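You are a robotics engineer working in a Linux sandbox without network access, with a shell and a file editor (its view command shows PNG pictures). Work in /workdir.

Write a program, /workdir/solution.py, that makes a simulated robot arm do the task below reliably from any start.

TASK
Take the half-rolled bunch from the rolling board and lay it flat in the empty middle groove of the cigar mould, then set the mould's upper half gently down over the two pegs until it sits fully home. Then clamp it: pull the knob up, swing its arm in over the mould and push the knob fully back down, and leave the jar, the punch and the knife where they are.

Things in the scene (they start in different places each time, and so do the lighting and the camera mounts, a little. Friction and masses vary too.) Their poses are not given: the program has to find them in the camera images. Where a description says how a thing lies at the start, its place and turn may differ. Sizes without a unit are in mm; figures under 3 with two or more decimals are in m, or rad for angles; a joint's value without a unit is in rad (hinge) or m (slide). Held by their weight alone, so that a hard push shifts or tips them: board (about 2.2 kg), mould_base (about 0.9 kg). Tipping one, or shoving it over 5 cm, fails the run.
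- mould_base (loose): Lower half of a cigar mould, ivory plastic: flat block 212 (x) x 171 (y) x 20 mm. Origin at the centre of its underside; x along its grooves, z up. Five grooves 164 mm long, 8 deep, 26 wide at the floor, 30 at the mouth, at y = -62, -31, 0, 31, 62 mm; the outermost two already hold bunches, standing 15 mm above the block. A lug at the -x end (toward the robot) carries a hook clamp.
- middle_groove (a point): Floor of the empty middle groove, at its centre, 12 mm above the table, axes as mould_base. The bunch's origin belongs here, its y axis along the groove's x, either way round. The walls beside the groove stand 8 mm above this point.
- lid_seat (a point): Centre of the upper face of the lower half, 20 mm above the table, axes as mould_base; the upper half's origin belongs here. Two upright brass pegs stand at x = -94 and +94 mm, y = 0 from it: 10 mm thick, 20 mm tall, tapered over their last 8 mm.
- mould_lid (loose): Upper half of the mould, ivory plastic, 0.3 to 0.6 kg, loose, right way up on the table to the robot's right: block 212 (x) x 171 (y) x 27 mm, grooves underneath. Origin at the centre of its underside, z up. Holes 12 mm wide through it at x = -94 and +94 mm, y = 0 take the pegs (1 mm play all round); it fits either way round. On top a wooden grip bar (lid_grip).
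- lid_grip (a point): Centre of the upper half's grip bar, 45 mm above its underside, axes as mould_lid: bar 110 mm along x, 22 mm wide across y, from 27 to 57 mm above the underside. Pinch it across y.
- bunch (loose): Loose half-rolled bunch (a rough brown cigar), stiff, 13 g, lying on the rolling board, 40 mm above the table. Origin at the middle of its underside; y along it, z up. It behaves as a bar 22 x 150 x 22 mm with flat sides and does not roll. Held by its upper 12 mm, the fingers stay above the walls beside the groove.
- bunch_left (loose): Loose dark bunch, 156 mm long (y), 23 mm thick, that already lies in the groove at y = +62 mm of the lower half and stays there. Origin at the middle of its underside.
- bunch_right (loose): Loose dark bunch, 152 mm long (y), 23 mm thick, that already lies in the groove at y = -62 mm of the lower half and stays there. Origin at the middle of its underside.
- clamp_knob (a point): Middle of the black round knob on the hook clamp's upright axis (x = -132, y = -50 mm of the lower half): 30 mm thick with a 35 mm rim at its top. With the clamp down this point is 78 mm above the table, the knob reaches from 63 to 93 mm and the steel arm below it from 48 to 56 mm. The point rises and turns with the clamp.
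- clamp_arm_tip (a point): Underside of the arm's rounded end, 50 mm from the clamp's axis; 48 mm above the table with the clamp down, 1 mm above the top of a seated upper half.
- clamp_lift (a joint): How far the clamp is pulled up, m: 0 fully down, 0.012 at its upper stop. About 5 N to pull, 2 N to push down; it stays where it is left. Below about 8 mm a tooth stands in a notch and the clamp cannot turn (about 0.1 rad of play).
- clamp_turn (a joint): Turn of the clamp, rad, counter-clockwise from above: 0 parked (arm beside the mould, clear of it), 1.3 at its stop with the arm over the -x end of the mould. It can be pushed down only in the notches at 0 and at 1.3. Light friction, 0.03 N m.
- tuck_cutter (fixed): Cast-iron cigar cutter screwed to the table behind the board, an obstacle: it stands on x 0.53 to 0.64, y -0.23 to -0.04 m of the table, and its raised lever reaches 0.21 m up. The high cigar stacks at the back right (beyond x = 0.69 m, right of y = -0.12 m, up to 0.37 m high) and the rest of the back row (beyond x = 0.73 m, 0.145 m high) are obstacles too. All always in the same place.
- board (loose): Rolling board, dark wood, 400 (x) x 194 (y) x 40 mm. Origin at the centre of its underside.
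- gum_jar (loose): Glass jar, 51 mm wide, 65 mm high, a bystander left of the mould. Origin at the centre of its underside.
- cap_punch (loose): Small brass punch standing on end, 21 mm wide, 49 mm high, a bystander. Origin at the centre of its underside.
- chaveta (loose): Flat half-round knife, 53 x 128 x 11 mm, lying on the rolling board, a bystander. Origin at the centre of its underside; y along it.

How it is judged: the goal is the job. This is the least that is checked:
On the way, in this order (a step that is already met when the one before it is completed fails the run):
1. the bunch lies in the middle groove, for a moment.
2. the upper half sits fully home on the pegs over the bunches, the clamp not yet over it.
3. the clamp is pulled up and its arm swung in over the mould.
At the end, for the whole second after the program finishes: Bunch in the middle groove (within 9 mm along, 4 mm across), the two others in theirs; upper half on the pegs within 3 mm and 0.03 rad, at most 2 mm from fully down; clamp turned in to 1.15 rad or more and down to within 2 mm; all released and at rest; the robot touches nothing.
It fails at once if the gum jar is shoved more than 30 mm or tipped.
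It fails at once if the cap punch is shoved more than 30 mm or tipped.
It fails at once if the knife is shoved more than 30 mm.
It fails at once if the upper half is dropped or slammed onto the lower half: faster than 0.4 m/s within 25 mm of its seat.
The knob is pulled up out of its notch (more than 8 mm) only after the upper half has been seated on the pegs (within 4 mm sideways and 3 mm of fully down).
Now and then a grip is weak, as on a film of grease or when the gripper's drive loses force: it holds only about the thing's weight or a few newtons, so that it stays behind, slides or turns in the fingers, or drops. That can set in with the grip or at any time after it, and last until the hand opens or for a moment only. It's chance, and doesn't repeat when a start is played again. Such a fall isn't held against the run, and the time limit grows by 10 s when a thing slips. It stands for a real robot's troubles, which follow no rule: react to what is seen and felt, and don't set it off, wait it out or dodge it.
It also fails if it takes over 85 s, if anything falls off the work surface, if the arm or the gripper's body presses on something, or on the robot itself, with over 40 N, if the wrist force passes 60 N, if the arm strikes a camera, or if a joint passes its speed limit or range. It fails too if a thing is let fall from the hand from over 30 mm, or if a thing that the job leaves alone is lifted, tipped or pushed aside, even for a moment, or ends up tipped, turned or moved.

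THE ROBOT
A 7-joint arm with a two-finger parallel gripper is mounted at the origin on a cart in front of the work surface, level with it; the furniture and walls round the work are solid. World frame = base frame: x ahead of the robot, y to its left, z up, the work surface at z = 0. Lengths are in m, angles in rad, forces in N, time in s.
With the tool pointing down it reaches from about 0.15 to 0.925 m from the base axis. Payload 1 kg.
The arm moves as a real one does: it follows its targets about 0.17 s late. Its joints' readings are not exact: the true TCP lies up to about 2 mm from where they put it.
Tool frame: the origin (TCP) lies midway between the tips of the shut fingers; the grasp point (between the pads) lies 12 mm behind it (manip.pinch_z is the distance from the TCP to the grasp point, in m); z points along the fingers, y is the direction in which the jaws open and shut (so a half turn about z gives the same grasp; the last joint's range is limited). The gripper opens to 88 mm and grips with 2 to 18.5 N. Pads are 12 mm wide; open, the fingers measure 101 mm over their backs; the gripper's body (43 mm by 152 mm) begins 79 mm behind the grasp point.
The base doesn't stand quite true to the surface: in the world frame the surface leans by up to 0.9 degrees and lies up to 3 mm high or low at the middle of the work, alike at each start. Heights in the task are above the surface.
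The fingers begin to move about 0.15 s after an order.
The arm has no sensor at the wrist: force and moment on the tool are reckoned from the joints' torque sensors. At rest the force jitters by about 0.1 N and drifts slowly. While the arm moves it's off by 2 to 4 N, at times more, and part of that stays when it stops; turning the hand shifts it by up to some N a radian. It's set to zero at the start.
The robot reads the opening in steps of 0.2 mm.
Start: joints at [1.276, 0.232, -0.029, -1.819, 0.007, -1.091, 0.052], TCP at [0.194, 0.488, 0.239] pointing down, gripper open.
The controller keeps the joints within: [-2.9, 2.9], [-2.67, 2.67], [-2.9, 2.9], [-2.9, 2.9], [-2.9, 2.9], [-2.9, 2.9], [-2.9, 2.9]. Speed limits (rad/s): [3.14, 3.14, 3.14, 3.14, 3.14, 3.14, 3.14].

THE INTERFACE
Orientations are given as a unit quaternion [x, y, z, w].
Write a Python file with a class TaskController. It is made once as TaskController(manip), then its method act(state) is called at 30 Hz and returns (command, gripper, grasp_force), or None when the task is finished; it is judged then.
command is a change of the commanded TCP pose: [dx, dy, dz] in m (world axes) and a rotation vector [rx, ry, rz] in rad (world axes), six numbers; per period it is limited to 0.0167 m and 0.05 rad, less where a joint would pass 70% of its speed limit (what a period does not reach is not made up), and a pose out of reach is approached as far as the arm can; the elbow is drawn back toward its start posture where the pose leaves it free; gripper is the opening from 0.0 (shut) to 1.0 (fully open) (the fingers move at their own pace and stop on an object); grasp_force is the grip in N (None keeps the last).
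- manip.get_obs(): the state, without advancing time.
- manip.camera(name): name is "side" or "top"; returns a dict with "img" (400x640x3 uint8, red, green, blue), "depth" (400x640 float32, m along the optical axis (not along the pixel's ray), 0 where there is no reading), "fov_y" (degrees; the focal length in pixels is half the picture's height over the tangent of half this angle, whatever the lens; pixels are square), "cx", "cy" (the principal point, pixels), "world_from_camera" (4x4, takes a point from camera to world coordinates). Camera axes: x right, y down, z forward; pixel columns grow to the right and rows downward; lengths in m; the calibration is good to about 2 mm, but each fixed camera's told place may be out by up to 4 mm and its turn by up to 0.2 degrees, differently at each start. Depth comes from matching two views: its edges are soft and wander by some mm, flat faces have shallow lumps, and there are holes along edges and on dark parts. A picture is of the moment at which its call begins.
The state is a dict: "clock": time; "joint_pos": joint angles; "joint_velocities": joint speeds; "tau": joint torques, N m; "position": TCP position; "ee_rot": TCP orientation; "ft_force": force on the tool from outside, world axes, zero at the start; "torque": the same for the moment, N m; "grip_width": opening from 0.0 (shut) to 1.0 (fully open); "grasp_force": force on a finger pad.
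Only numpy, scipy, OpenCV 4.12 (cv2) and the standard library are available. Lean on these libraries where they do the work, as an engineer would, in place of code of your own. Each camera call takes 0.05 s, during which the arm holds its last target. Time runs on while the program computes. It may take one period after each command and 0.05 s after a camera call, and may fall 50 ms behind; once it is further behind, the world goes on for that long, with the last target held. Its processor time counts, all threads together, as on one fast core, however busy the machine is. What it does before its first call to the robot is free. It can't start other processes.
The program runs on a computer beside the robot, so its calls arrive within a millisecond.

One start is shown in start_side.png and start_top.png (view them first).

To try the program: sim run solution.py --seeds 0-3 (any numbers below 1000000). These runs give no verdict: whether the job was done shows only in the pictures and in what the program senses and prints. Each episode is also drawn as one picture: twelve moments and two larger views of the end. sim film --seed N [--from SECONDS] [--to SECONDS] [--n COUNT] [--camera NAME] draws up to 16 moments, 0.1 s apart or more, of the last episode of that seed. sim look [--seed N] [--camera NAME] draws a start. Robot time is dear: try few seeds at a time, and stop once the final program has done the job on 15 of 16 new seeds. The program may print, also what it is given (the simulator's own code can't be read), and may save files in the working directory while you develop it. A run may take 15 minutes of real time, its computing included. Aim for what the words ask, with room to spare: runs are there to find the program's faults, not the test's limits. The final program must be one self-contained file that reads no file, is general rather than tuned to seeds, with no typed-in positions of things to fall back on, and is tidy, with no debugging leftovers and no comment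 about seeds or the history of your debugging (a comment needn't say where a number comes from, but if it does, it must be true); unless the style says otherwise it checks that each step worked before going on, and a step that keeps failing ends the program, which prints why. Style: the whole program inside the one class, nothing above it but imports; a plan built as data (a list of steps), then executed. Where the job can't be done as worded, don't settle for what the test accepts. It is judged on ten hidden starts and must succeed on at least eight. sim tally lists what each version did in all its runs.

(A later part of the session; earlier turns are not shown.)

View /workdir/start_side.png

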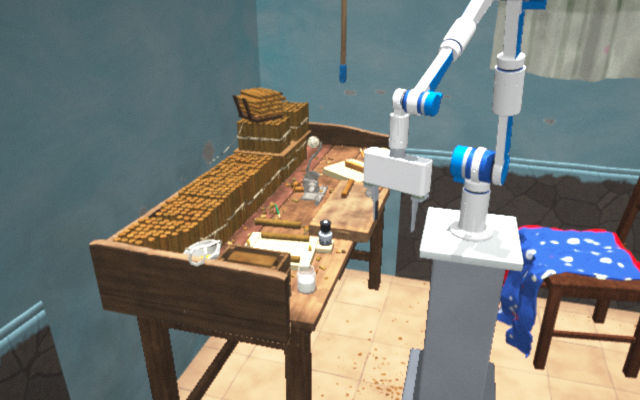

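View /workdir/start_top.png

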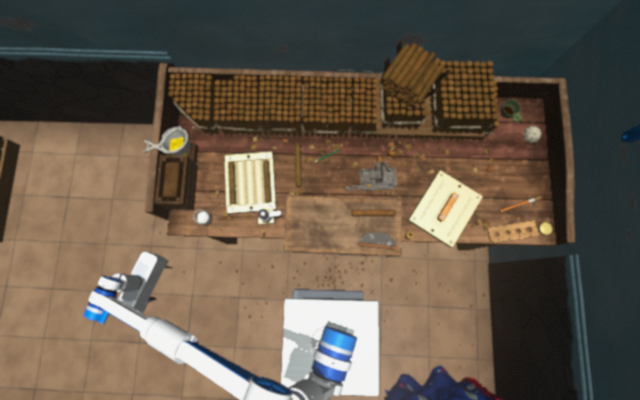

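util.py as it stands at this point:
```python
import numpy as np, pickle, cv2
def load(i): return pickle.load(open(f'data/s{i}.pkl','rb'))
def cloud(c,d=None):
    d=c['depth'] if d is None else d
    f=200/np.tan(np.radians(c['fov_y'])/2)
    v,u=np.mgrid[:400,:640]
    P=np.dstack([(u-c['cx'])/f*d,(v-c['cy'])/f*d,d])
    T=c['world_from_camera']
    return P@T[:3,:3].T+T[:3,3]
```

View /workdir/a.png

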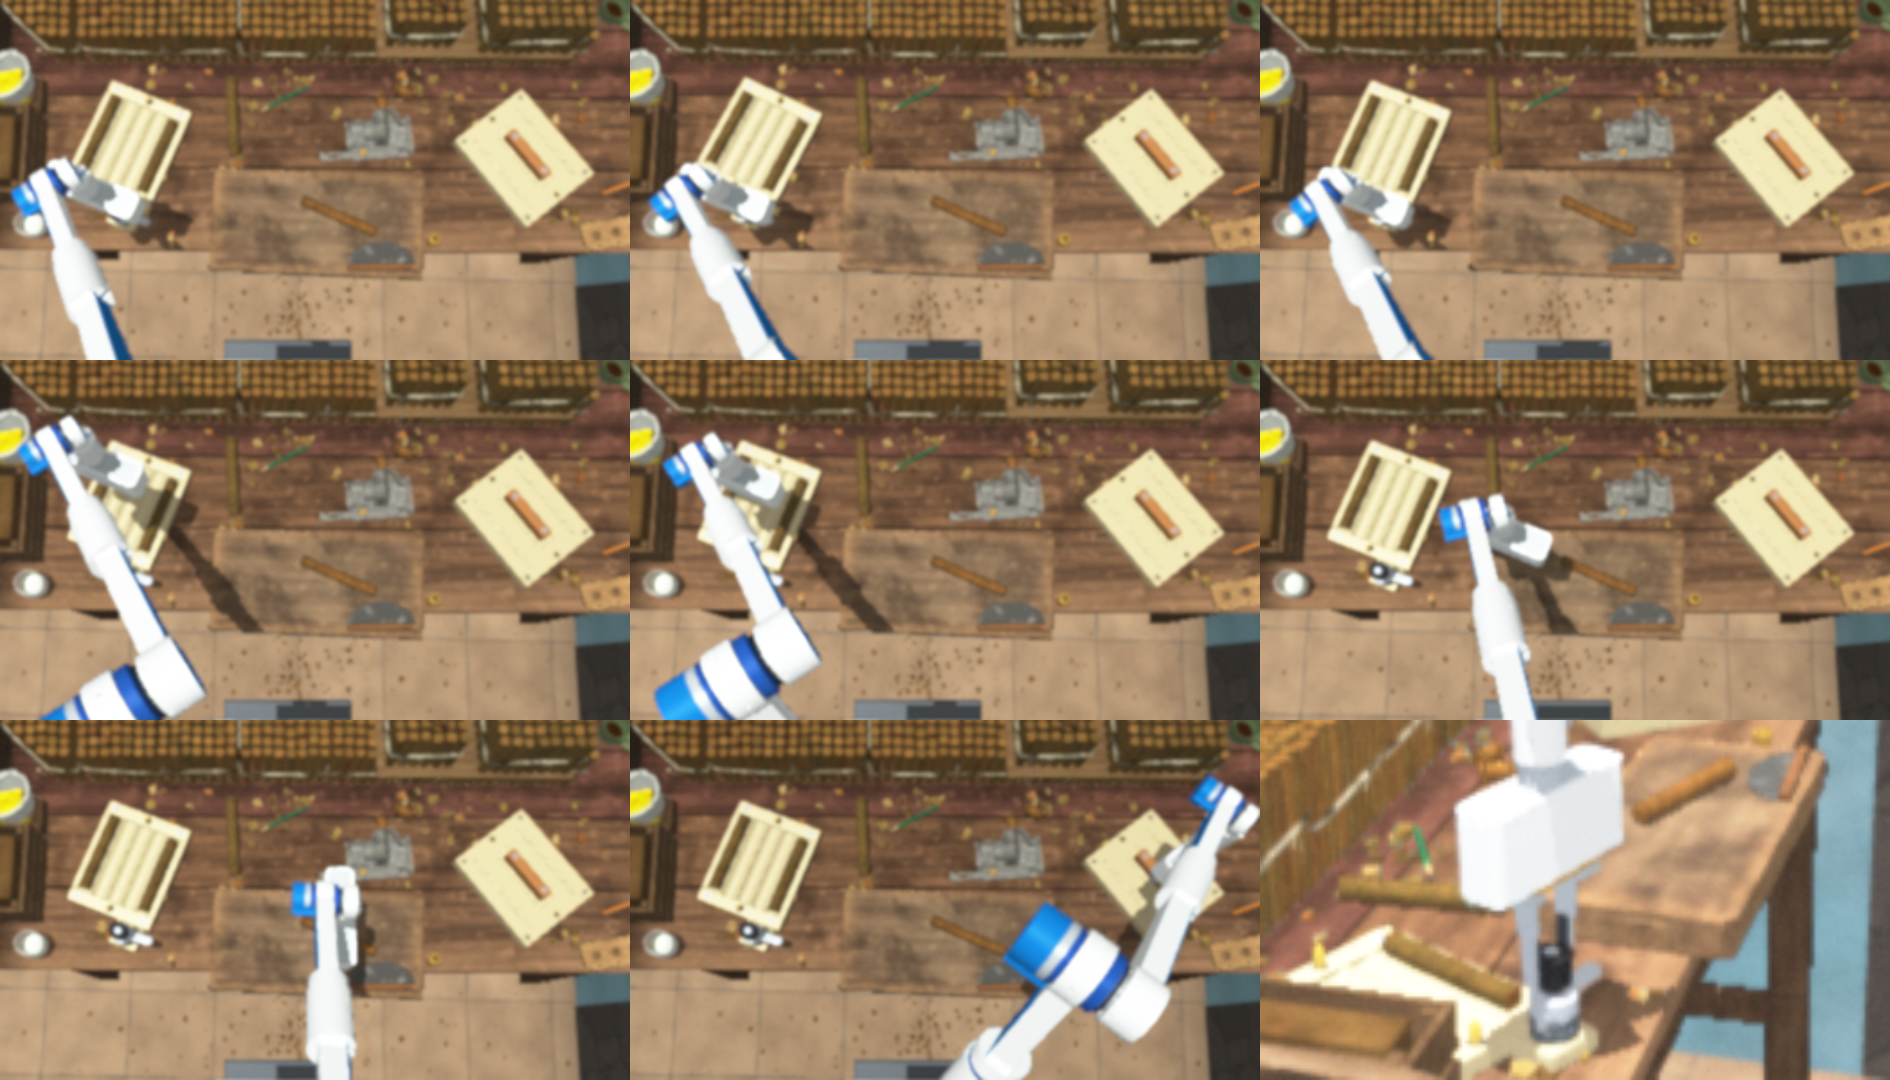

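```bash
cd /workdir; cat > e2.py <<'E'
from util import *
from scipy.spatial.transform import Rotation as Ro
import itertools
log,pics=pickle.load(open('data/exp1.pkl','rb'))
clk=np.array([l[1]['clock'] for l in log]); idx=np.where(np.diff(clk)>.08)[0]
sts=dict(zip(pics,[log[i][1] for i in idx]))
items=[(pics[k][c],sts[k]) for k,c in (('board_l','top'),('board','top'),('mould_hi','top'),('board_l','side'),('board','side'))]
for i in range(6):
    D=load(i); items.append((D['top'][0],D['st']))
items.append((D['side'][0],D['st']))
t=[]
for c,st in items:
    T=c['world_from_camera'];f=200/np.tan(np.radians(c['fov_y'])/2)
    def pr(p):
        q=(Ro.from_quat(st['ee_rot']).apply(p)+st['position']-T[:3,3])@T[:3,:3]
        return q[:,:2]/q[:,2:]*f+[c['cx'],c['cy']]
    o=pr([[0,0,-.11]])[0].round()-48
    im=cv2.warpAffine(c['img'][...,::-1],np.array([[5,0,-o[0]*5],[0,5,-o[1]*5.]]),(480,480),flags=cv2.INTER_CUBIC)
    for z,col in((-.0905,(0,0,255)),(-.165,(0,255,0))):
        cv2.polylines(im,[((pr([[a*.0215,b*.076,z] for a,b in((1,1),(1,-1),(-1,-1),(-1,1))])-o)*5).round().astype('i4')],True,col)
    t.append(im)
    P=Ro.from_quat(st['ee_rot']).inv().apply(cloud(c).reshape(-1,3)-st['position'])
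    m=(abs(P[:,0])<.012)&(abs(abs(P[:,1])-.05)<.015)&(abs(P[:,2]+.16)<.03)
    print(m.sum(),np.median(P[m,2]))
cv2.imwrite('a.png',np.vstack([np.hstack(t[i:i+4]) for i in (0,4,8)]))
E
python3 e2.py
```

View /workdir/a.png

```text
93 -0.16298115128324792
91 -0.16474275914887665
86 -0.16415391786568023
16 -0.15977759582314233
6 -0.15681121914583665
200 -0.1650063803441264
234 -0.1599878975837094
173 -0.16610707386005932
169 -0.16882533424208507
235 -0.1617846310398002
169 -0.1628173734774139
67 -0.16416451411850547
```

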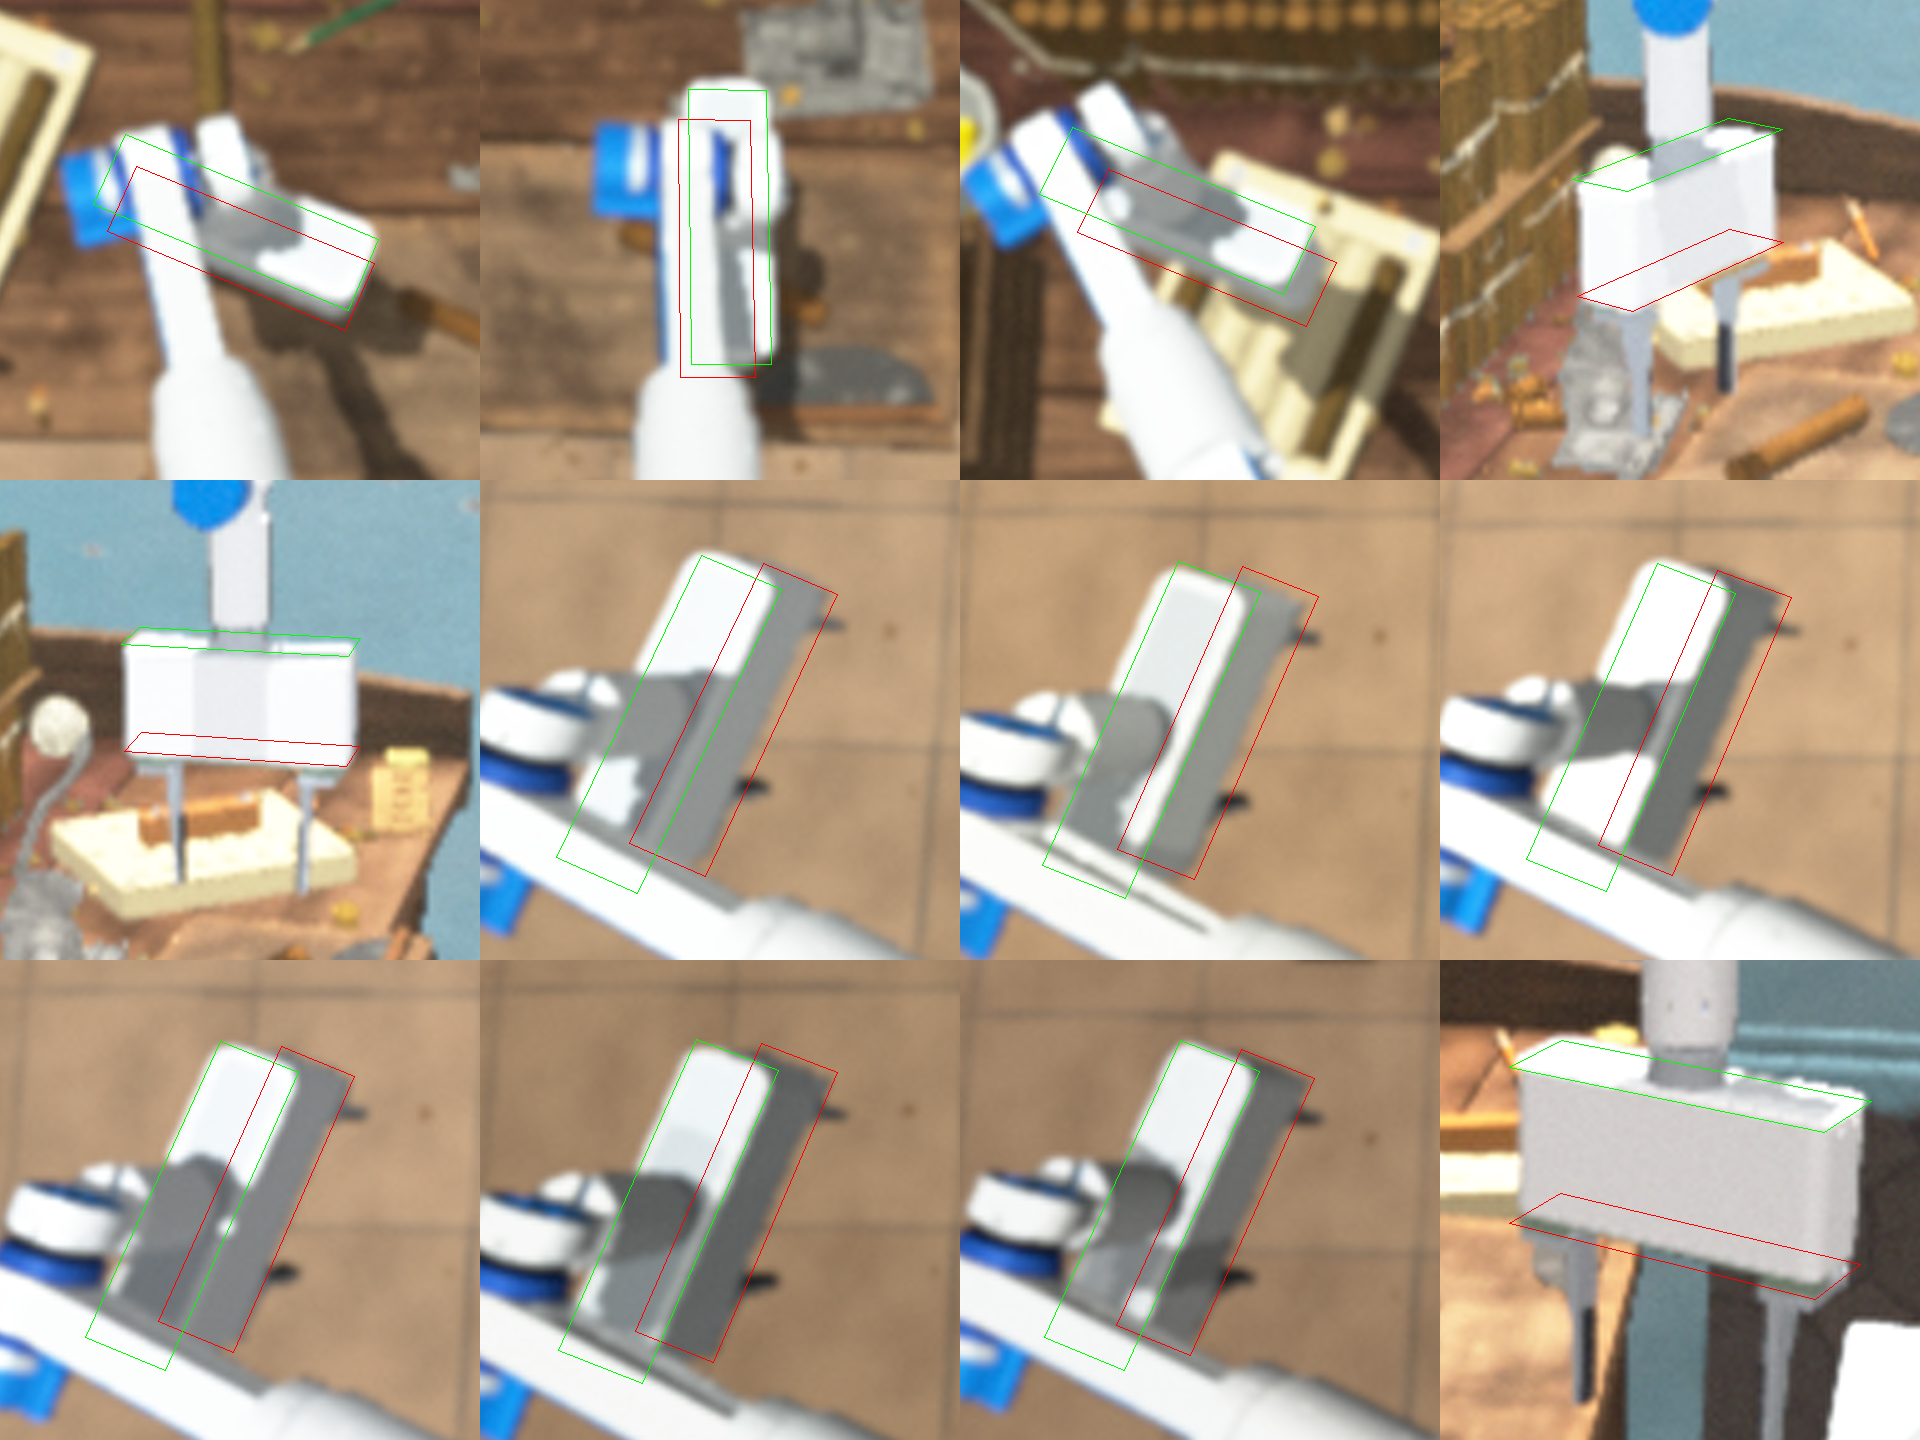

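```bash
cd /workdir; cat > solution.py <<'E'
import cv2
import numpy as np
from scipy import ndimage, optimize
from scipy.spatial.transform import Rotation


class TaskController:
    """Lays the bunch in the cigar mould, seats the upper half (lid) and clamps it.

    A pose is [x, y, z, yaw, pitch, roll] in the bench frame: the world frame,
    levelled and raised so that the measured work surface is z = 0. With all three
    angles zero the hand points down and its jaws move along y.
    Positions come from the top camera, heights that matter from touch.
    Each step is a generator of arm commands that raises StepFailed if its check fails.
    """

    class StepFailed(Exception):
        pass

    PERIOD = 1 / 30
    MAX_TRIES = 4

    # Hand
    STROKE = 0.088
    FULL_GRIP = 18.5
    HAND_SIZE = (0.043, 0.152)
    HAND_TOP = 0.164            # upper face of the gripper's body above the TCP
    TOOL_DOWN = Rotation.from_euler("x", np.pi)

    # Parts
    BLOCK_SIZE = (0.212, 0.171)
    SEAT_Z = 0.020
    GROOVE_Z = 0.012
    OUTER_GROOVE_Y = 0.062
    PEG_HEIGHT = 0.020
    LID_THICKNESS = 0.027
    BAR_SIZE = (0.110, 0.022)
    BUNCH_SIZE = (0.150, 0.022)
    BOARD_Z = 0.040
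    KNOB_XY = (-0.132, -0.050)
    KNOB_RIM = 0.035
    CLAMP_PULL = 0.011
    CLAMP_STOP = 1.3

    # Height of the fingertips above the underside of the bunch, the lid and the mould
    BUNCH_GRIP_Z = 0.0105
    LID_GRIP_Z = 0.031
    KNOB_GRIP_Z = 0.070

    # Free space
    BENCH_X = (0.28, 0.72)
    BENCH_Y = (-0.70, 0.54)
    CELL = 0.004                # grid size of the bench maps
    TRAVEL_Z = 0.14             # fingers clear the knob, the body clears the cutter
    CLEAR_X = 0.24              # back here the arm hides nothing on the bench
    LANE_X = 0.41               # the carried lid passes in front of the cutter

    def __init__(self, manip):
        self.manip = manip
        self.plan = [
            # name, action, step to go back to if it fails
            ("survey the bench", self._survey, "survey the bench"),
            ("calibrate the camera", self._calibrate, "calibrate the camera"),
            ("find the bunch", self._find_bunch, "find the bunch"),
            ("pick up the bunch", self._pick_bunch, "find the bunch"),
            ("lay the bunch", self._lay_bunch, "find the bunch"),
            ("inspect the bunch", self._inspect_bunch, "find the bunch"),
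            ("find the lid", self._find_lid, "find the lid"),
            ("pick up the lid", self._pick_lid, "find the lid"),
            ("carry the lid", self._carry_lid, "find the lid"),
            ("seat the lid", self._seat_lid, "find the lid"),
            ("inspect the lid", self._inspect_lid, "find the lid"),
            ("grip the knob", self._grip_knob, "grip the knob"),
            ("pull the knob", self._pull_knob, "grip the knob"),
            ("swing the clamp", self._swing_clamp, "grip the knob"),
            ("push the knob", self._push_knob, "grip the knob"),
            ("inspect the clamp", self._inspect_clamp, "grip the knob"),
        ]
        self.program = self._execute()

        self.state = None
        self.target = None              # commanded hand pose
        self.opening = self.STROKE
        self.grip_force = self.FULL_GRIP
        self.held_width = None          # jaw width while something is held
        self.refuge = None              # hand pose at which the held thing can be put down

        self.level = Rotation.identity()
        self.surface_z = 0.0
        self.camera_shift = np.zeros(3)
        self.depth_gain = 1.0
        self.camera = None
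        self.view = None                # the last look, until the arm moves
        self.bare_heights = None        # height map of the bench without the bunch

        self.mould = self.bunch = self.lid = None
        self.bunch_home = None
        self.lid_in_hand = None
        self.knob_rest_z = None
        self.clamp_lift = self.clamp_turn = 0.0

    def act(self, state):
        self.state = state
        command = next(self.program, None)
        if command is None:
            return None
        return command, self.opening / self.STROKE, self.grip_force

    # ------------------------------------------------------------------ execution

    def _execute(self):
        names = [name for name, _, _ in self.plan]
        failures = dict.fromkeys(names, 0)
        self.target = self._hand()
        index = 0
        while index < len(self.plan):
            name, action, fallback = self.plan[index]
            try:
                skip_to = yield from action()
                index = names.index(skip_to) if skip_to else index + 1
            except self.StepFailed as reason:
                failures[name] += 1
                print(f"{self.state['clock']:.1f} s: could not {name}: {reason}")
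                yield from self._recover()
                if failures[name] == self.MAX_TRIES:
                    print(f"Stopped after {self.MAX_TRIES} tries to {name}: {reason}")
                    return
                index = names.index(fallback)
        print("Done: the bunch is in the mould, the lid seated and the clamp closed.")

    def _require(self, condition, reason):
        if not condition:
            raise self.StepFailed(reason)

    def _recover(self):
        """Puts down whatever is still in the hand and opens it."""
        self.view = None
        if self.held_width is not None and self.refuge is not None:
            try:
                if np.linalg.norm((self.target - self.refuge)[:2]) > 0.01:
                    yield from self._move(self._at_height(self.target, self.TRAVEL_Z),
                                          self._at_height(self.refuge, self.TRAVEL_Z))
                yield from self._move(self._offset(self.refuge, z=0.025))
                yield from self._touch(0.035, speed=0.025, force=5.0)
            except self.StepFailed as reason:
                print(f"While putting it down: {reason}")
        yield from self._release()

    # ---------------------------------------------------------------------- steps

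    def _survey(self):
        """Levels the bench frame on the work surface and finds the mould."""
        yield from self._wait(self.PERIOD)
        points = self._look()["points"]
        surface = points[(abs(points[:, 2]) < 0.02) & ~self.view["ivory"]][::8]
        self._require(len(surface) > 300, "the work surface is not in view")
        slope_x, slope_y, self.surface_z = self._fit_plane(surface)
        self.level = Rotation.from_rotvec([slope_y, -slope_x, 0])
        self.target = self._hand()
        self.view = None
        self._locate_mould()

    def _calibrate(self):
        """Shows the camera the hand beside the mould, and removes the offset seen."""
        half_x, half_y = np.divide(self.HAND_SIZE, 2)
        yield from self._move(self._pose(self.mould[0] - 0.04, self._camera_pose()[1][1] + half_y,
                                         self.TRAVEL_Z - 0.02), settle=0.5)
        image = self._look()["linear"]
        whiteness = image[..., 2] - 0.3 * image[..., 0]
        edges = [((half_x, -half_y + 0.012), (half_x, -0.036), (1, 0)),
                 ((-0.010, -half_y), (0.010, -half_y), (0, -1))]
        known = self._offset(self._hand(), z=self.HAND_TOP)
        seen = self._fit_edges("hand", whiteness, known, edges, reach=0.014, shift_only=True)
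        self.camera_shift[:2] += (known - seen)[:2]

    def _find_bunch(self):
        yield from self._stand_clear()
        self._locate_mould()
        self._locate_bunch()
        if self._bunch_in_groove():
            return "inspect the bunch"

    def _pick_bunch(self):
        astride = self._reachable(self.bunch)
        self.opening = 0.046
        yield from self._travel(self._offset(astride, z=0.014))
        self._require((yield from self._touch(0.026)), "felt nothing under the bunch")
        if self.bunch_home is None:
            self._rebase(self._hand()[2] - self.BOARD_Z)
            self.bunch_home = self._at_height(astride, self.BOARD_Z + self.BUNCH_GRIP_Z)
        rise = self.BUNCH_GRIP_Z
        if self._over_mould(self.bunch) and abs(np.sin(self.bunch[3] - self.mould[3])) < 0.08:
            rise -= self.SEAT_Z - self.GROOVE_Z     # the fingertips stand on a groove's walls
        yield from self._move(self._offset(self.target, z=rise), settle=0.15)
        self.refuge = self.bunch_home
        yield from self._grip(self.BUNCH_SIZE[1], force=14.0)
        yield from self._move(self._at_height(self.target, self.TRAVEL_Z), settle=0)

    def _lay_bunch(self):
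        laid = self._reachable(self._offset(self.mould, z=self.GROOVE_Z + self.BUNCH_GRIP_Z))
        yield from self._travel(self._offset(laid, z=0.016))
        yield from self._trim(laid)
        self._require((yield from self._touch(0.022, force=3.0)), "felt no groove floor")
        self._require(self._hand()[2] - laid[2] < 0.006, "it stands on the groove's edge")
        yield from self._release()

    def _inspect_bunch(self):
        yield from self._stand_clear()
        self._locate_mould()
        self._locate_bunch()
        self._require(self._bunch_in_groove(), "it is not in the middle groove")
        self.knob_rest_z = self._knob_top()

    def _find_lid(self):
        yield from self._stand_clear()
        self._locate_lid()
        if self._lid_on_seat():
            return "inspect the lid"

    def _pick_lid(self):
        astride = self._reachable(self._offset(self.lid, z=self.LID_THICKNESS))
        self.opening = 0.050
        yield from self._travel(self._offset(astride, z=0.045), self._offset(astride, z=0.010))
        self._require((yield from self._touch(0.020)), "felt no lid beside the bar")
        yield from self._move(self._offset(self.target, z=self.LID_GRIP_Z - self.LID_THICKNESS),
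                              settle=0.1)
        self.refuge = self.target.copy()
        yield from self._grip(self.BAR_SIZE[1])
        unloaded = self._force()[2]
        height = self.TRAVEL_Z if self._over_mould(self.lid, margin=0.15) else self.TRAVEL_Z - 0.02
        yield from self._move(self._at_height(self.target, height), speed=0.15, settle=0.2)
        self._require(unloaded - self._force()[2] > -100, "its weight is not on the hand")

    def _carry_lid(self):
        """Brings the lid over the board and measures there how it sits in the hand."""
        yaw = np.pi * np.round(self.target[3] / np.pi)
        station = self._pose(self.LANE_X, self._camera_pose()[1][1], self.target[2], yaw)
        yield from self._move(self._pose(self.LANE_X, *self.target[1:3], yaw), station,
                              speed=0.3, settle=0.5)
        self.refuge = self._at_height(station, self.BOARD_Z + self.LID_GRIP_Z)
        hand = self._hand()
        expected = self._offset(hand, z=-self.LID_GRIP_Z)
        seen = self._lid_plane(expected)
        self._require(abs(seen[2] - expected[2]) < 0.008 and not seen[4:].any(),
                      "it has slid or turned in the fingers")
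        self.lid = self._fit_block("lid", expected, self.LID_THICKNESS)
        self.lid_in_hand = self._relative(self.lid, hand)
        self.mould = self._fit_block("mould", self.mould, self.SEAT_Z)

    def _seat_lid(self):
        x, y, _, turn = self.lid_in_hand
        seated = self._offset(self.mould, z=self.SEAT_Z + self.LID_GRIP_Z)
        seated[3] = self._nearest_half_turn(seated[3], self.target[3]) - turn
        seated = self._offset(seated, x=-x, y=-y)
        hover = self.PEG_HEIGHT + 0.010
        yield from self._travel(self._offset(seated, z=hover), height=self.TRAVEL_Z + 0.005, speed=0.25)
        yield from self._trim(seated)
        self._require((yield from self._touch(hover + 0.008, speed=0.02, force=9.0)), "felt no seat")
        gap = self._hand()[2] - seated[2]
        self._require(gap < 0.005, f"it stops {gap * 1000:.0f} mm above its seat")
        yield from self._release()

    def _inspect_lid(self):
        yield from self._stand_clear()
        self._locate_lid()
        self._require(self._lid_on_seat(), "it does not lie flat on the pegs")

    def _grip_knob(self):
        yield from self._stand_clear()
        self._locate_clamp()
        grip = self._offset(self.mould, *self.KNOB_XY, self.KNOB_GRIP_Z + self.clamp_lift)
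        grip[3] += self.clamp_turn - 0.95       # leaves the parked arm in the camera's view
        self.opening = 0.058
        self.refuge = None
        yield from self._travel(grip)
        yield from self._trim(grip)
        yield from self._grip(self.KNOB_RIM)

    def _pull_knob(self):
        pull = self.CLAMP_PULL - self.clamp_lift
        before = self._clamp_arm_top()
        yield from self._move(self._offset(self.target, z=pull), speed=0.025)
        if self.clamp_turn < 0.3:               # further in, the hand hides the arm
            self._require(self._clamp_arm_top() - before > pull - 0.005, "the arm stayed down")

    def _swing_clamp(self):
        """Turns the knob until the last joint feels the clamp's stop."""
        stop = self.target[3] + self.CLAMP_STOP - self.clamp_turn
        idle = self.state["tau"][6]
        rate = 0.0
        while abs(self.state["tau"][6] - idle) < 0.13:
            to_go = stop - self.target[3]
            self._require(to_go > -0.25, "the knob turns in the fingers")
            rate = min(rate + 0.08, np.clip(3.0 * to_go, 0.15, 0.9))
            yield self._command(self.target + self._pose(yaw=rate * self.PERIOD))
        reached = self._hand()[3]
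        yield self._command(self.target + self._pose(yaw=reached - 0.02 - self.target[3]))
        yield from self._wait(0.2)
        self._require(reached > stop - 0.15, "it is blocked short of its stop")

    def _push_knob(self):
        start = self._hand()[2]
        self._require((yield from self._touch(self.CLAMP_PULL + 0.005, force=8.0)),
                      "the fingers slide down the knob")
        self._require(start - self._hand()[2] > 0.007, "the tooth has missed its notch")
        yield from self._release()

    def _inspect_clamp(self):
        yield from self._stand_clear()
        self._locate_clamp()
        self._require(self.clamp_turn > 1.15, "the arm is not over the mould")
        self._require(self.clamp_lift == 0, "the knob is still up")

    # --------------------------------------------------------------------- motion

    def _hand(self):
        """The measured hand pose, its yaw unwrapped to lie near the commanded one."""
        position = self.level.inv().apply(self.state["position"]) - [0, 0, self.surface_z]
        turn = self.level.inv() * Rotation.from_quat(self.state["ee_rot"]) * self.TOOL_DOWN
        pose = np.r_[position, turn.as_euler("ZYX")]
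        if self.target is not None:
            pose[3] = np.unwrap([self.target[3], pose[3]])[1]
        return pose

    def _force(self):
        return self.level.inv().apply(self.state["ft_force"])

    def _width(self):
        return self.state["grip_width"] * self.STROKE

    def _command(self, pose):
        """The command that takes the target to pose. Fails if the held thing is gone."""
        if self.held_width is not None and self._width() < self.held_width - 0.008:
            self.held_width = None
            raise self.StepFailed("it slipped out of the fingers")
        shift = pose[:3] - self.target[:3]
        turn = (self._rotation(pose) * self._rotation(self.target).inv()).as_rotvec()
        self.target = pose
        self.view = None
        return self.level.apply([shift, turn]).ravel()

    def _wait(self, seconds):
        for _ in range(round(seconds / self.PERIOD)):
            yield self._command(self.target)

    def _move(self, *waypoints, speed=0.45, settle=0.3):
        """Moves smoothly through the waypoints, rounding the corners a little."""
        poses = np.array([self.target, *waypoints])
        legs = np.diff(poses, axis=0)
        lengths = np.linalg.norm(legs[:, :3], axis=1)
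        turns = np.linalg.norm(legs[:, 3:], axis=1)
        wrist_turns = abs(legs[:, 3] - np.diff(np.arctan2(poses[:, 1], poses[:, 0])))
        durations = np.pi / 2 * np.max([lengths / speed, turns / 1.35, wrist_turns / 1.7,
                                        np.sqrt(1.6 * lengths), np.sqrt(0.3 * turns)], axis=0)
        durations += self.PERIOD
        overlaps = 0.35 * np.minimum(durations[:-1], durations[1:])
        starts = np.r_[0, np.cumsum(durations[:-1] - overlaps)]
        free = self._force()
        for time in np.arange(0, starts[-1] + durations[-1], self.PERIOD) + self.PERIOD:
            progress = (1 - np.cos(np.pi * np.clip((time - starts) / durations, 0, 1))) / 2
            yield self._command(poses[0] + progress @ legs)
            if np.linalg.norm(self._force() - free) > 20:
                yield from self._halt()
                raise self.StepFailed("the hand ran into something")
        yield from self._wait(settle)

    def _halt(self):
        """Takes the target back to where the lagging arm really is."""
        here = self._hand()
        lead = self.target - here
        count = int(max(np.linalg.norm(lead[:3]) / 0.012, np.linalg.norm(lead[3:]) / 0.04)) + 1
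        for pose in np.linspace(self.target, here, count + 1)[1:]:
            yield self._command(pose)

    def _travel(self, *waypoints, height=TRAVEL_Z, speed=0.45):
        """Up, across and down through the waypoints."""
        yield from self._move(self._at_height(self.target, height), self._at_height(waypoints[0], height),
                              *waypoints, speed=speed)

    def _stand_clear(self):
        if self.target[0] > self.CLEAR_X + 0.01:
            above = self._at_height(self.target, self.TRAVEL_Z)
            yield from self._move(above, np.r_[self.CLEAR_X, above[1:]])

    def _trim(self, pose):
        """Takes out the sideways error with which the arm has come to rest above pose."""
        yield from self._wait(0.2)
        yield from self._move(self.target + self._pose(*(pose - self._hand())[:2]), settle=0.1)

    def _touch(self, reach, speed=0.015, force=4.0):
        """Advances along the fingers until something pushes back; says whether it did."""
        up = self._rotation(self.target).apply([0, 0, 1])
        start = self._hand()
        free = self._force() @ up
        while (start - self._hand())[:3] @ up < reach and (start - self.target)[:3] @ up < reach + 0.015:
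            yield self._command(self._offset(self.target, z=-speed * self.PERIOD))
            if self._force() @ up - free > force:
                yield self._command(self._offset(self.target, z=(self._hand() - self.target)[:3] @ up))
                return True
        return False

    def _grip(self, width, force=FULL_GRIP):
        self.opening, self.grip_force = 0.0, force
        yield from self._wait(0.65)
        self._require(abs(self._width() - width) < 0.007,
                      f"the jaws closed to {self._width() * 1000:.0f} mm")
        self.held_width = self._width()

    def _release(self):
        self.held_width = None
        self.opening = float(np.clip(self._width() + 0.020, 0.040, self.STROKE))
        yield from self._wait(0.45)

    def _rebase(self, error):
        """Raises the bench frame by a height error found by touch."""
        self.depth_gain *= 1 - error / self._camera_pose()[1][2]
        self.surface_z += error
        self.target = self.target - self._pose(z=error)
        eye = self._camera_pose()[1]
        self.mould[:2] -= (self.mould[:2] - eye[:2]) * error / eye[2]

    # ------------------------------------------------------------ finding the parts

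    def _locate_mould(self):
        ivory = self._look()["ivory_map"]
        length, width = self.BLOCK_SIZE
        guess, score = self._search([(ivory, 2.2, (0, 0, length, width)),
                                     (ivory, -1.2, (0, 0, length + 0.04, width + 0.04)),
                                     (ivory, -0.5, (0, self.OUTER_GROOVE_Y, 0.14, 0.012)),
                                     (ivory, -0.5, (0, -self.OUTER_GROOVE_Y, 0.14, 0.012))])
        self._require(score > 0.5, "the mould is not in view")
        self.mould = self._fit_block("mould", guess, self.SEAT_Z)

    def _locate_bunch(self):
        """At first the ridge on the board; later the ridge that the bare bench lacks."""
        view = self._look()
        heights = view["height_map"]
        if self.bare_heights is None:
            ground = ndimage.median_filter(heights, 17)
            on_board = ((abs(ground - self.BOARD_Z) < 0.008)
                        & (ndimage.uniform_filter(view["ivory_map"], 17) < 0.3))
            relief = (heights - ground) * on_board
        else:
            relief = heights - self.bare_heights
        relief = np.clip(relief, 0, 0.02) * (heights < 0.1) / 0.02
        length, width = self.BUNCH_SIZE
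        guess, score = self._search([(relief, 1.5, (0, 0, length, width - 0.004)),
                                     (relief, -0.5, (0, 0, length + 0.03, width + 0.03))])
        self._require(score > 0.45, "the bunch is not in view")
        guess[2] = self._height_of(guess, (length - 0.02, 0.010)) - 0.018
        tint = view["image"][..., 2] / (view["image"][..., 0] + 1)
        middle = self._fit_edges("bunch", -tint, self._offset(guess, z=width / 2),
                                 self._outline(self.BUNCH_SIZE, inset=0.007), reach=0.010)
        self.bunch = self._offset(middle, z=-width / 2)
        if self.bare_heights is None:
            footprint = np.zeros(heights.shape, np.uint8)
            self._draw_box(footprint, (self.bunch[:2] - self._map_origin()) / self.CELL,
                           (length + 0.03, width + 0.03), self.bunch[3])
            self.bare_heights = np.where(footprint, np.minimum(heights, self.BOARD_Z), heights)
            self.bunch[2] = self.BOARD_Z

    def _locate_lid(self):
        """Finds the ivory plate with a raised bar, also where it lies aslant."""
        view = self._look()
        ivory = view["ivory_map"]
        ridge = np.clip(ndimage.white_tophat(view["height_map"], 11) / 0.028, 0, 1) * (1 - ivory)
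        length, width = self.BAR_SIZE
        guess, score = self._search([(ivory, 1.0, (0, 0, *self.BLOCK_SIZE)),
                                     (ridge, 1.5, (0, 0, length, width)),
                                     (ridge, -1.0, (0, 0, length + 0.04, width + 0.02))])
        self._require(score > 1.25, "the lid is not in view")
        self.lid = self._fit_block("lid", self._lid_plane(guess), self.LID_THICKNESS)

    def _lid_plane(self, guess):
        """The guess with the height and slant that the depth picture gives the lid."""
        view = self._look()
        flat = self._at_height(guess, 0)
        local = self._rotation(flat).inv().apply(view["points"][view["ivory"]] - flat[:3])
        face = local[(abs(local[:, 0]) < 0.09) & (abs(abs(local[:, 1]) - 0.048) < 0.024)
                     & (local[:, 2] < 0.18)]
        self._require(len(face) > 100, "the lid's face is not in view")
        slope_x, slope_y, z = self._fit_plane(face)
        if np.hypot(slope_x, slope_y) < 0.05:       # no more than the depth's lumps
            slope_x = slope_y = 0.0
        top = np.r_[guess[:2], z, guess[3], -np.arctan(slope_x), np.arctan(slope_y)]
        return self._offset(top, z=-self.LID_THICKNESS)

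    def _locate_clamp(self):
        """Follows the mould by the lid on its pegs, and reads the clamp's lift and turn."""
        lid = self._fit_block("closed mould", self._offset(self.mould, z=self.SEAT_Z), self.LID_THICKNESS)
        self.mould = self._at_height(lid, 0)
        lift = self._knob_top() - self.knob_rest_z
        self.clamp_lift = min(lift, self.CLAMP_PULL) if lift > 0.004 else 0.0
        image = self._look()["image"]
        steel = np.clip(image[..., 2] / (image[..., 0] + 1), 0.85, 1.0)
        along, across = np.meshgrid(np.linspace(0.034, 0.052, 7), np.linspace(-0.011, 0.011, 9))
        arm = np.c_[across.ravel(), -along.ravel(), np.zeros(along.size)]
        turns = np.arange(-0.15, self.CLAMP_STOP + 0.2, 0.02)
        scores = [self._sample(steel, self._clamp_arm(turn), arm).mean() for turn in turns]
        self._require(max(scores) > 0.9, "the clamp's arm is not in view")
        self.clamp_turn = turns[np.argmax(ndimage.gaussian_filter1d(scores, 3))]

    def _clamp_arm(self, turn):
        """The frame on the clamp's axis, level with the arm's top; the arm lies along -y."""
        return self._offset(self.mould, *self.KNOB_XY, 0.056 + self.clamp_lift) + self._pose(yaw=turn)

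    def _clamp_arm_top(self):
        return self._height_of(self._offset(self._clamp_arm(self.clamp_turn), y=-0.043), (0.014, 0.018))

    def _knob_top(self):
        return self._height_of(self._offset(self.mould, *self.KNOB_XY), (0.020, 0.020))

    def _over_mould(self, pose, margin=0.0):
        return np.all(abs(self._relative(pose, self.mould)[:2]) < np.divide(self.BLOCK_SIZE, 2) + margin)

    def _bunch_in_groove(self):
        error = self._relative(self.bunch, self._offset(self.mould, z=self.GROOVE_Z))
        return np.all(abs(error) < [0.009, 0.004, 0.006, 0.06])

    def _lid_on_seat(self):
        error = self._relative(self.lid, self._offset(self.mould, z=self.SEAT_Z))
        return np.all(abs(error) < [0.006, 0.006, 0.005, 0.05]) and not self.lid[4:].any()

    # --------------------------------------------------------------------- vision

    def _look(self):
        """Averages a few top pictures into a point cloud and maps of the bench."""
        if self.view is not None:
            return self.view
        frames = [self.manip.camera("top") for _ in range(3)]
        self.camera = frames[0]
        image = np.mean([frame["img"] for frame in frames], axis=0, dtype=np.float32)
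        depths = np.array([frame["depth"] for frame in frames])
        depth = self.depth_gain * depths.sum(axis=0) / np.maximum((depths > 0).sum(axis=0), 1)

        rows, columns = np.nonzero(depth)
        rays = np.c_[(np.c_[columns, rows] - [self.camera["cx"], self.camera["cy"]]) / self._focal(),
                     np.ones(len(rows))]
        turn, eye = self._camera_pose()
        points = turn.apply(rays * depth[rows, columns, None]) + eye
        pixel_heights = np.zeros(depth.shape, np.float32)
        pixel_heights[rows, columns] = points[:, 2]

        shape = round(np.ptp(self.BENCH_Y) / self.CELL), round(np.ptp(self.BENCH_X) / self.CELL)
        cells = np.rint((points[:, :2] - self._map_origin()) / self.CELL).astype(int)[:, ::-1]
        inside = np.all((cells >= 0) & (cells < shape), axis=1)
        points, cells = points[inside], np.ravel_multi_index(cells[inside].T, shape)
        red, green, blue = image[rows[inside], columns[inside]].T
        ivory = (green > 0.87 * red) & (green > 80) & ((blue < 0.93 * green) | (green > 245))

        def spread(values):
            return ndimage.gaussian_filter(np.bincount(cells, values, np.prod(shape)).reshape(shape), 0.5)

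        counts = spread(np.ones(len(cells))) + 1e-9
        self.view = {"image": image, "linear": cv2.pow(image / 255, 2.2), "points": points, "ivory": ivory,
                     "cover": cv2.dilate(pixel_heights, np.ones((9, 9))),
                     "height_map": spread(points[:, 2]) / counts, "ivory_map": spread(ivory) / counts}
        return self.view

    def _map_origin(self):
        return np.array([self.BENCH_X[0], self.BENCH_Y[0]])

    def _focal(self):
        return len(self.camera["img"]) / 2 / np.tan(np.radians(self.camera["fov_y"]) / 2)

    def _camera_pose(self):
        told = self.camera["world_from_camera"]
        eye = self.level.inv().apply(told[:3, 3]) - [0, 0, self.surface_z] + self.camera_shift
        return self.level.inv() * Rotation.from_matrix(told[:3, :3]), eye

    def _sample(self, channel, pose, local, method=cv2.INTER_CUBIC):
        """The picture's values at points given in the frame of pose."""
        turn, eye = self._camera_pose()
        rays = turn.inv().apply(self._rotation(pose).apply(local.reshape(-1, 3)) + pose[:3] - eye)
        pixels = rays[:, :2] / rays[:, 2:] * self._focal() + [self.camera["cx"], self.camera["cy"]]
        return cv2.remap(channel, pixels[None].astype(np.float32), None, method).reshape(local.shape[:-1])

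    def _height_of(self, pose, size):
        """Height of what the camera sees within a rectangle; NaN if it sees nothing there."""
        points = self._look()["points"]
        local = self._rotation(pose).inv().apply(points - pose[:3])
        heights = points[np.all(abs(local[:, :2]) < np.divide(size, 2), axis=1) & (points[:, 2] < 0.13), 2]
        return np.percentile(heights, 60) if len(heights) else np.nan

    def _draw_box(self, canvas, centre, size, yaw):
        corners = cv2.boxPoints((tuple(centre), tuple(np.divide(size, self.CELL) - 1), np.degrees(yaw)))
        cv2.fillConvexPoly(canvas, np.rint(corners * 16).astype(np.int32), 1, shift=4)

    def _search(self, boxes):
        """Best pose on the maps, and its score, for boxes of (map, weight, (x, y, length, width))."""
        best, best_score = None, -np.inf
        radius = 42
        for yaw in np.radians(np.arange(-90, 90, 4)):
            total = 0
            for layer, weight, (x, y, *size) in boxes:
                kernel = np.zeros((2 * radius + 1,) * 2, np.float32)
                centre = self._offset(self._pose(yaw=yaw), x, y)[:2] / self.CELL + radius
                self._draw_box(kernel, centre, size, yaw)
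                total = total + cv2.filter2D(layer.astype(np.float32), -1, kernel * (weight / kernel.sum()),
                                             borderType=cv2.BORDER_CONSTANT)
            _, score, _, cell = cv2.minMaxLoc(total)
            if score > best_score:
                best = self._pose(*(self._map_origin() + np.multiply(cell, self.CELL)), yaw=yaw)
                best_score = score
        return best, best_score

    def _fit_block(self, name, guess, thickness):
        """Refines the pose of one half of the mould on the outline of its upper face."""
        top = self._fit_edges(name, self._look()["linear"][..., 1].copy(), self._offset(guess, z=thickness),
                              self._outline(self.BLOCK_SIZE, inset=0.010), reach=0.014)
        return self._offset(top, z=-thickness)

    def _fit_edges(self, name, channel, pose, edges, reach, shift_only=False):
        """Slides pose in its plane until the edges lie where the channel falls off most steeply.

        An edge is (start, end, outward normal) in the frame of pose.
        """
        count = 30
        spots = np.vstack([np.linspace((*start, 0), (*end, 0), count) for start, end, _ in edges])
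        normals = np.repeat([(*normal, 0) for _, _, normal in edges], count, axis=0)
        # How far each spot moves outward with a shift in x, in y, a turn and a swelling
        model = np.c_[normals[:, :2], np.cross(spots, normals)[:, 2], np.ones(len(spots))]
        model = model[:, :2] if shift_only else model
        for span in (reach, 0.007, 0.006):
            steps = np.arange(-span, span, 0.0002)
            profiles = self._sample(channel, pose, spots[:, None] + normals[:, None] * steps[:, None])
            slopes = -ndimage.gaussian_filter1d(profiles, 7, axis=1, order=1, mode="nearest")
            found = steps[slopes.argmax(axis=1)]
            usable = slopes.max(axis=1) > 0.0008
            if not shift_only:
                usable &= self._sample(self.view["cover"], pose, spots, cv2.INTER_NEAREST) < pose[2] + 0.035
            self._require(usable.sum() > count, f"the {name}'s outline is hidden")
            change = self._solve(model[usable], found[usable], 0.0008)
            pose = self._offset(pose, *change[:2]) + self._pose(yaw=0 if shift_only else change[2])
        agreeing = usable & (abs(model @ change - found) < 0.002)
        self._require(abs(normals[agreeing, :2]).sum(axis=0).min() >= count / 3,
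                      f"the {name}'s outline does not fit")
        return pose

    def _fit_plane(self, points):
        """Slope along x, slope along y and height at the origin."""
        return self._solve(np.c_[points[:, :2], np.ones(len(points))], points[:, 2], 0.003)

    @staticmethod
    def _solve(model, values, noise):
        """Linear least squares that discounts outliers."""
        answer = np.linalg.lstsq(model, values, rcond=None)[0]
        for loss in ("soft_l1", "cauchy"):
            answer = optimize.least_squares(lambda x: (model @ x - values) / noise, answer,
                                            jac=lambda x: model / noise, loss=loss).x
        return answer

    @staticmethod
    def _outline(size, inset):
        """The edges of a centred rectangle, stopping short of its corners."""
        x, y = np.divide(size, 2)
        return ([((side * x, inset - y), (side * x, y - inset), (side, 0)) for side in (1, -1)]
                + [((inset - x, side * y), (x - inset, side * y), (0, side)) for side in (1, -1)])

    # ---------------------------------------------------------------------- poses

    @staticmethod
    def _pose(x=0.0, y=0.0, z=0.0, yaw=0.0):
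        return np.array([x, y, z, yaw, 0.0, 0.0])

    @staticmethod
    def _rotation(pose):
        return Rotation.from_euler("ZYX", pose[3:])

    @staticmethod
    def _nearest_half_turn(yaw, near):
        return yaw - np.pi * np.round((yaw - near) / np.pi)

    def _offset(self, pose, x=0.0, y=0.0, z=0.0):
        """The pose shifted along its own axes."""
        return np.r_[pose[:3] + self._rotation(pose).apply([x, y, z]), pose[3:]]

    def _at_height(self, pose, z):
        """The upright pose above or below pose."""
        return self._pose(pose[0], pose[1], z, pose[3])

    def _relative(self, pose, frame):
        """[x, y, z, yaw] of pose in frame, for things that are the same either way round."""
        return np.r_[self._rotation(frame).inv().apply(pose[:3] - frame[:3]),
                     self._nearest_half_turn(pose[3] - frame[3], 0)]

    def _reachable(self, pose):
        """Of the two equal grasps at pose, the one that keeps the last joint nearer mid-range."""
        yaw = self._nearest_half_turn(pose[3], np.arctan2(pose[1], pose[0]) / 2)
        return np.r_[pose[:3], yaw, pose[4:] * np.cos(yaw - pose[3])]
E
cat > devtail.py <<'E'

import pickle, time
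np.set_printoptions(precision=1,suppress=True,linewidth=200)
Base=TaskController
class TaskController(Base):
    def __init__(s,m):
        super().__init__(m); s.log=[]; s.tag=''; s.pics=[]; s.lines=[]
        def wrap(n,f):
            def g():
                s.tag=n; s.P('==',n)
                return (yield from f())
            return g
        s.plan=[(n,wrap(n,f),b) for n,f,b in s.plan]
    def P(s,*a): s.lines.append(f"{s.state['clock']:.1f} "+' '.join(str(x) for x in a))
    def dump(s):
        k=int(abs(s.camera['world_from_camera'][0,3])*1e7)
        pickle.dump((s.log,s.pics),open(f'data/run_{k}.pkl','wb')); open(f'data/run_{k}.txt','w').write('\n'.join(s.lines)+'\n'); print('KEY',k)
    def act(s,st):
        r=super().act(st)
        s.log.append((s.tag,st,s.target.copy(),s._hand()))
        if r is None or (st['clock']>83.5 and not hasattr(s,'dd')): s.dd=1; s.dump()
        return r
    def _look(s):
        new=s.view is None; v=super()._look()
        if new: s.pics.append((s.tag,s.state['clock'],s.camera,dict(level=s.level,surface_z=s.surface_z,camera_shift=s.camera_shift.copy(),depth_gain=s.depth_gain,mould=s.mould,state=s.state,target=s.target,bare_heights=s.bare_heights,knob_rest_z=s.knob_rest_z)))
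        return v
    def _require(s,c,r):
        if not c: s.P('FAIL',r)
        super()._require(c,r)
    def _search(s,b):
        r=super()._search(b); s.P('  search',f'{r[1]:.2f}'); return r
    def _fit_edges(s,name,ch,pose,*a,**k):
        r=super()._fit_edges(name,ch,pose,*a,**k); s.P('  fit',name,r*1e3,'moved',s._relative(r,pose)*1e3,'' if s.mould is None or not s._over_mould(r) else f'inmould {s._relative(r,s.mould)*1e3}'); return r
    def _fit_plane(s,p):
        r=super()._fit_plane(p); s.P('  plane',r*1e3); return r
    def _touch(s,*a,**k):
        r=yield from super()._touch(*a,**k); s.P('  touch',r,f'{s._hand()[2]*1e3:.1f}',s._force()); return r
    def _grip(s,*a,**k):
        yield from super()._grip(*a,**k); s.P('  grip',f"{s._width()*1e3:.1f} {s.state['grasp_force']:.1f}")
    def _height_of(s,*a):
        r=super()._height_of(*a); s.P('  height',f'{r*1e3:.1f}'); return r
    def _locate_clamp(s):
        super()._locate_clamp(); s.P('  clamp',f'{s.clamp_lift*1e3:.1f} {s.clamp_turn:.2f}')
E
cat > dev.sh <<'E'
#!/bin/bash
cat solution.py devtail.py $2 > dev.py
sim run dev.py --seeds $1 > out.txt
awk '/^seed [0-9]+:/{s=$2+0} /KEY/{print s,$2}' out.txt | sort -u | while read s k; do mv data/run_$k.pkl data/r$s.pkl; mv data/run_$k.txt data/r$s.txt; done
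grep -v -e KEY -e printed: out.txt | sed 's/peaks.*limit)//'
E
chmod +x dev.sh
cat > off.py <<'E'
from util import *
import time
from solution import TaskController as T
np.set_printoptions(precision=4,suppress=True,linewidth=200)
cv2.setNumThreads(1)
for i in range(6):
    D=load(i)
    class M:
        k=0
        def camera(s,n): s.k+=1; return D[n][s.k%4]
    t=T(M()); t.state=D['st']; t.target=t._hand()
    o=t._search
    def S(b): r=o(b); print('   ',r); return r
    t._search=S
    t0=time.process_time(); list(t._survey()); t1=time.process_time(); t._locate_bunch(); t._locate_lid()
    print(i,t.level.as_rotvec(),t.surface_z,'\n',t.mould,t.bunch,t.lid,t._knob_top(),t._height_of(t.bunch,(.13,.01)),t1-t0,time.process_time()-t1)
E
python3 off.py
```

```text
    (array([ 0.564,  0.332,  0.   , -0.384,  0.   ,  0.   ]), 1.0385898351669312)
    (array([ 0.424 , -0.072 ,  0.    ,  1.1519,  0.    ,  0.    ]), 0.9351077079772949)
    (array([ 0.544 , -0.44  ,  0.    ,  0.5934,  0.    ,  0.    ]), 1.752181887626648)
0 [ 0.0002 -0.0087  0.    ] -0.007048474542942324 
 [ 0.5651  0.3319  0.     -0.3938  0.      0.    ] [ 0.4218 -0.0727  0.04    1.1598  0.      0.    ] [ 0.5429 -0.4373  0.      0.6563  0.      0.    ] 0.0929163868502311 0.05887498221245613 0.8723923539999998 0.564628803
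    (array([0.556 , 0.38  , 0.    , 0.1745, 0.    , 0.    ]), 1.0236982107162476)
    (array([ 0.432 ,  0.06  ,  0.    , -1.2915,  0.    ,  0.    ]), 0.9460290670394897)
    (array([ 0.524 , -0.404 ,  0.    , -0.3142,  0.    ,  0.    ]), 1.7254830598831177)
1 [ 0.0028 -0.004   0.    ] -0.010673812629019447 
 [0.5524 0.3781 0.     0.1664 0.     0.    ] [ 0.4324  0.0592  0.04   -1.2682  0.      0.    ] [ 0.5248 -0.4045 -0.     -0.2842  0.      0.    ] 0.09697640637339378 0.05913229356195262 0.7906176940000003 0.5490099989999999
    (array([ 0.54 ,  0.328,  0.   , -0.384,  0.   ,  0.   ]), 1.0317649841308594)
    (array([ 0.448, -0.02 ,  0.   ,  1.501,  0.   ,  0.   ]), 0.979077935218811)
    (array([ 0.488 , -0.344 ,  0.    ,  0.3142,  0.    ,  0.    ]), 1.7145593166351318)
2 [ 0.0019 -0.0031  0.    ] -0.0014615709807581216 
 [ 0.5409  0.328   0.     -0.3454  0.      0.    ] [ 0.4461 -0.0186  0.04    1.5293  0.      0.    ] [ 0.4886 -0.3422 -0.0011  0.3081  0.      0.    ] 0.08894425935956099 0.06003108272765796 0.7964674030000003 0.6052213169999998
    (array([ 0.56  ,  0.368 ,  0.    , -0.0349,  0.    ,  0.    ]), 1.0203055143356323)
    (array([ 0.46 ,  0.076,  0.   , -1.501,  0.   ,  0.   ]), 1.0135470628738403)
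    (array([ 0.524 , -0.436 ,  0.    ,  0.2443,  0.    ,  0.    ]), 1.7356905937194824)
3 [-0.0018 -0.0051  0.    ] 0.0020457631291384048 
 [ 0.5561  0.3703  0.     -0.0499  0.      0.    ] [ 0.4598  0.0751  0.04   -1.4841  0.      0.    ] [ 0.5245 -0.4344 -0.001   0.2582  0.      0.    ] 0.0914999463860255 0.05973392746416293 0.8615730680000002 0.6324590170000004
    (array([ 0.58 ,  0.34 ,  0.   , -0.384,  0.   ,  0.   ]), 1.0266194343566895)
    (array([0.44  , 0.02  , 0.    , 1.4312, 0.    , 0.    ]), 0.949053943157196)
    (array([ 0.532 , -0.392 ,  0.    ,  0.4538,  0.    ,  0.    ]), 1.7889292240142822)
4 [ 0.0012 -0.004   0.    ] -0.00579328364228555 
 [ 0.5782  0.3413  0.     -0.3551  0.      0.    ] [0.4406 0.0231 0.04   1.3992 0.     0.    ] [ 0.5304 -0.3894 -0.0003  0.4453  0.      0.    ] 0.09171427914734491 0.05930620552290504 0.8417101569999996 0.6348304470000006
    (array([0.532 , 0.356 , 0.    , 0.1047, 0.    , 0.    ]), 1.0225683450698853)
    (array([0.452 , 0.048 , 0.    , 1.2915, 0.    , 0.    ]), 0.9984688758850098)
    (array([ 0.476 , -0.372 ,  0.    ,  0.3142,  0.    ,  0.    ]), 1.747154712677002)
5 [ 0.0008 -0.0026  0.    ] -0.005575098781846272 
 [ 0.5297  0.3541 -0.      0.0772  0.      0.    ] [0.453  0.0515 0.04   1.2656 0.     0.    ] [ 0.4733 -0.3721 -0.001   0.3048  0.      0.    ] 0.0911852097216519 0.059937542875256565 0.8760296949999997 0.6193473830000009
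```

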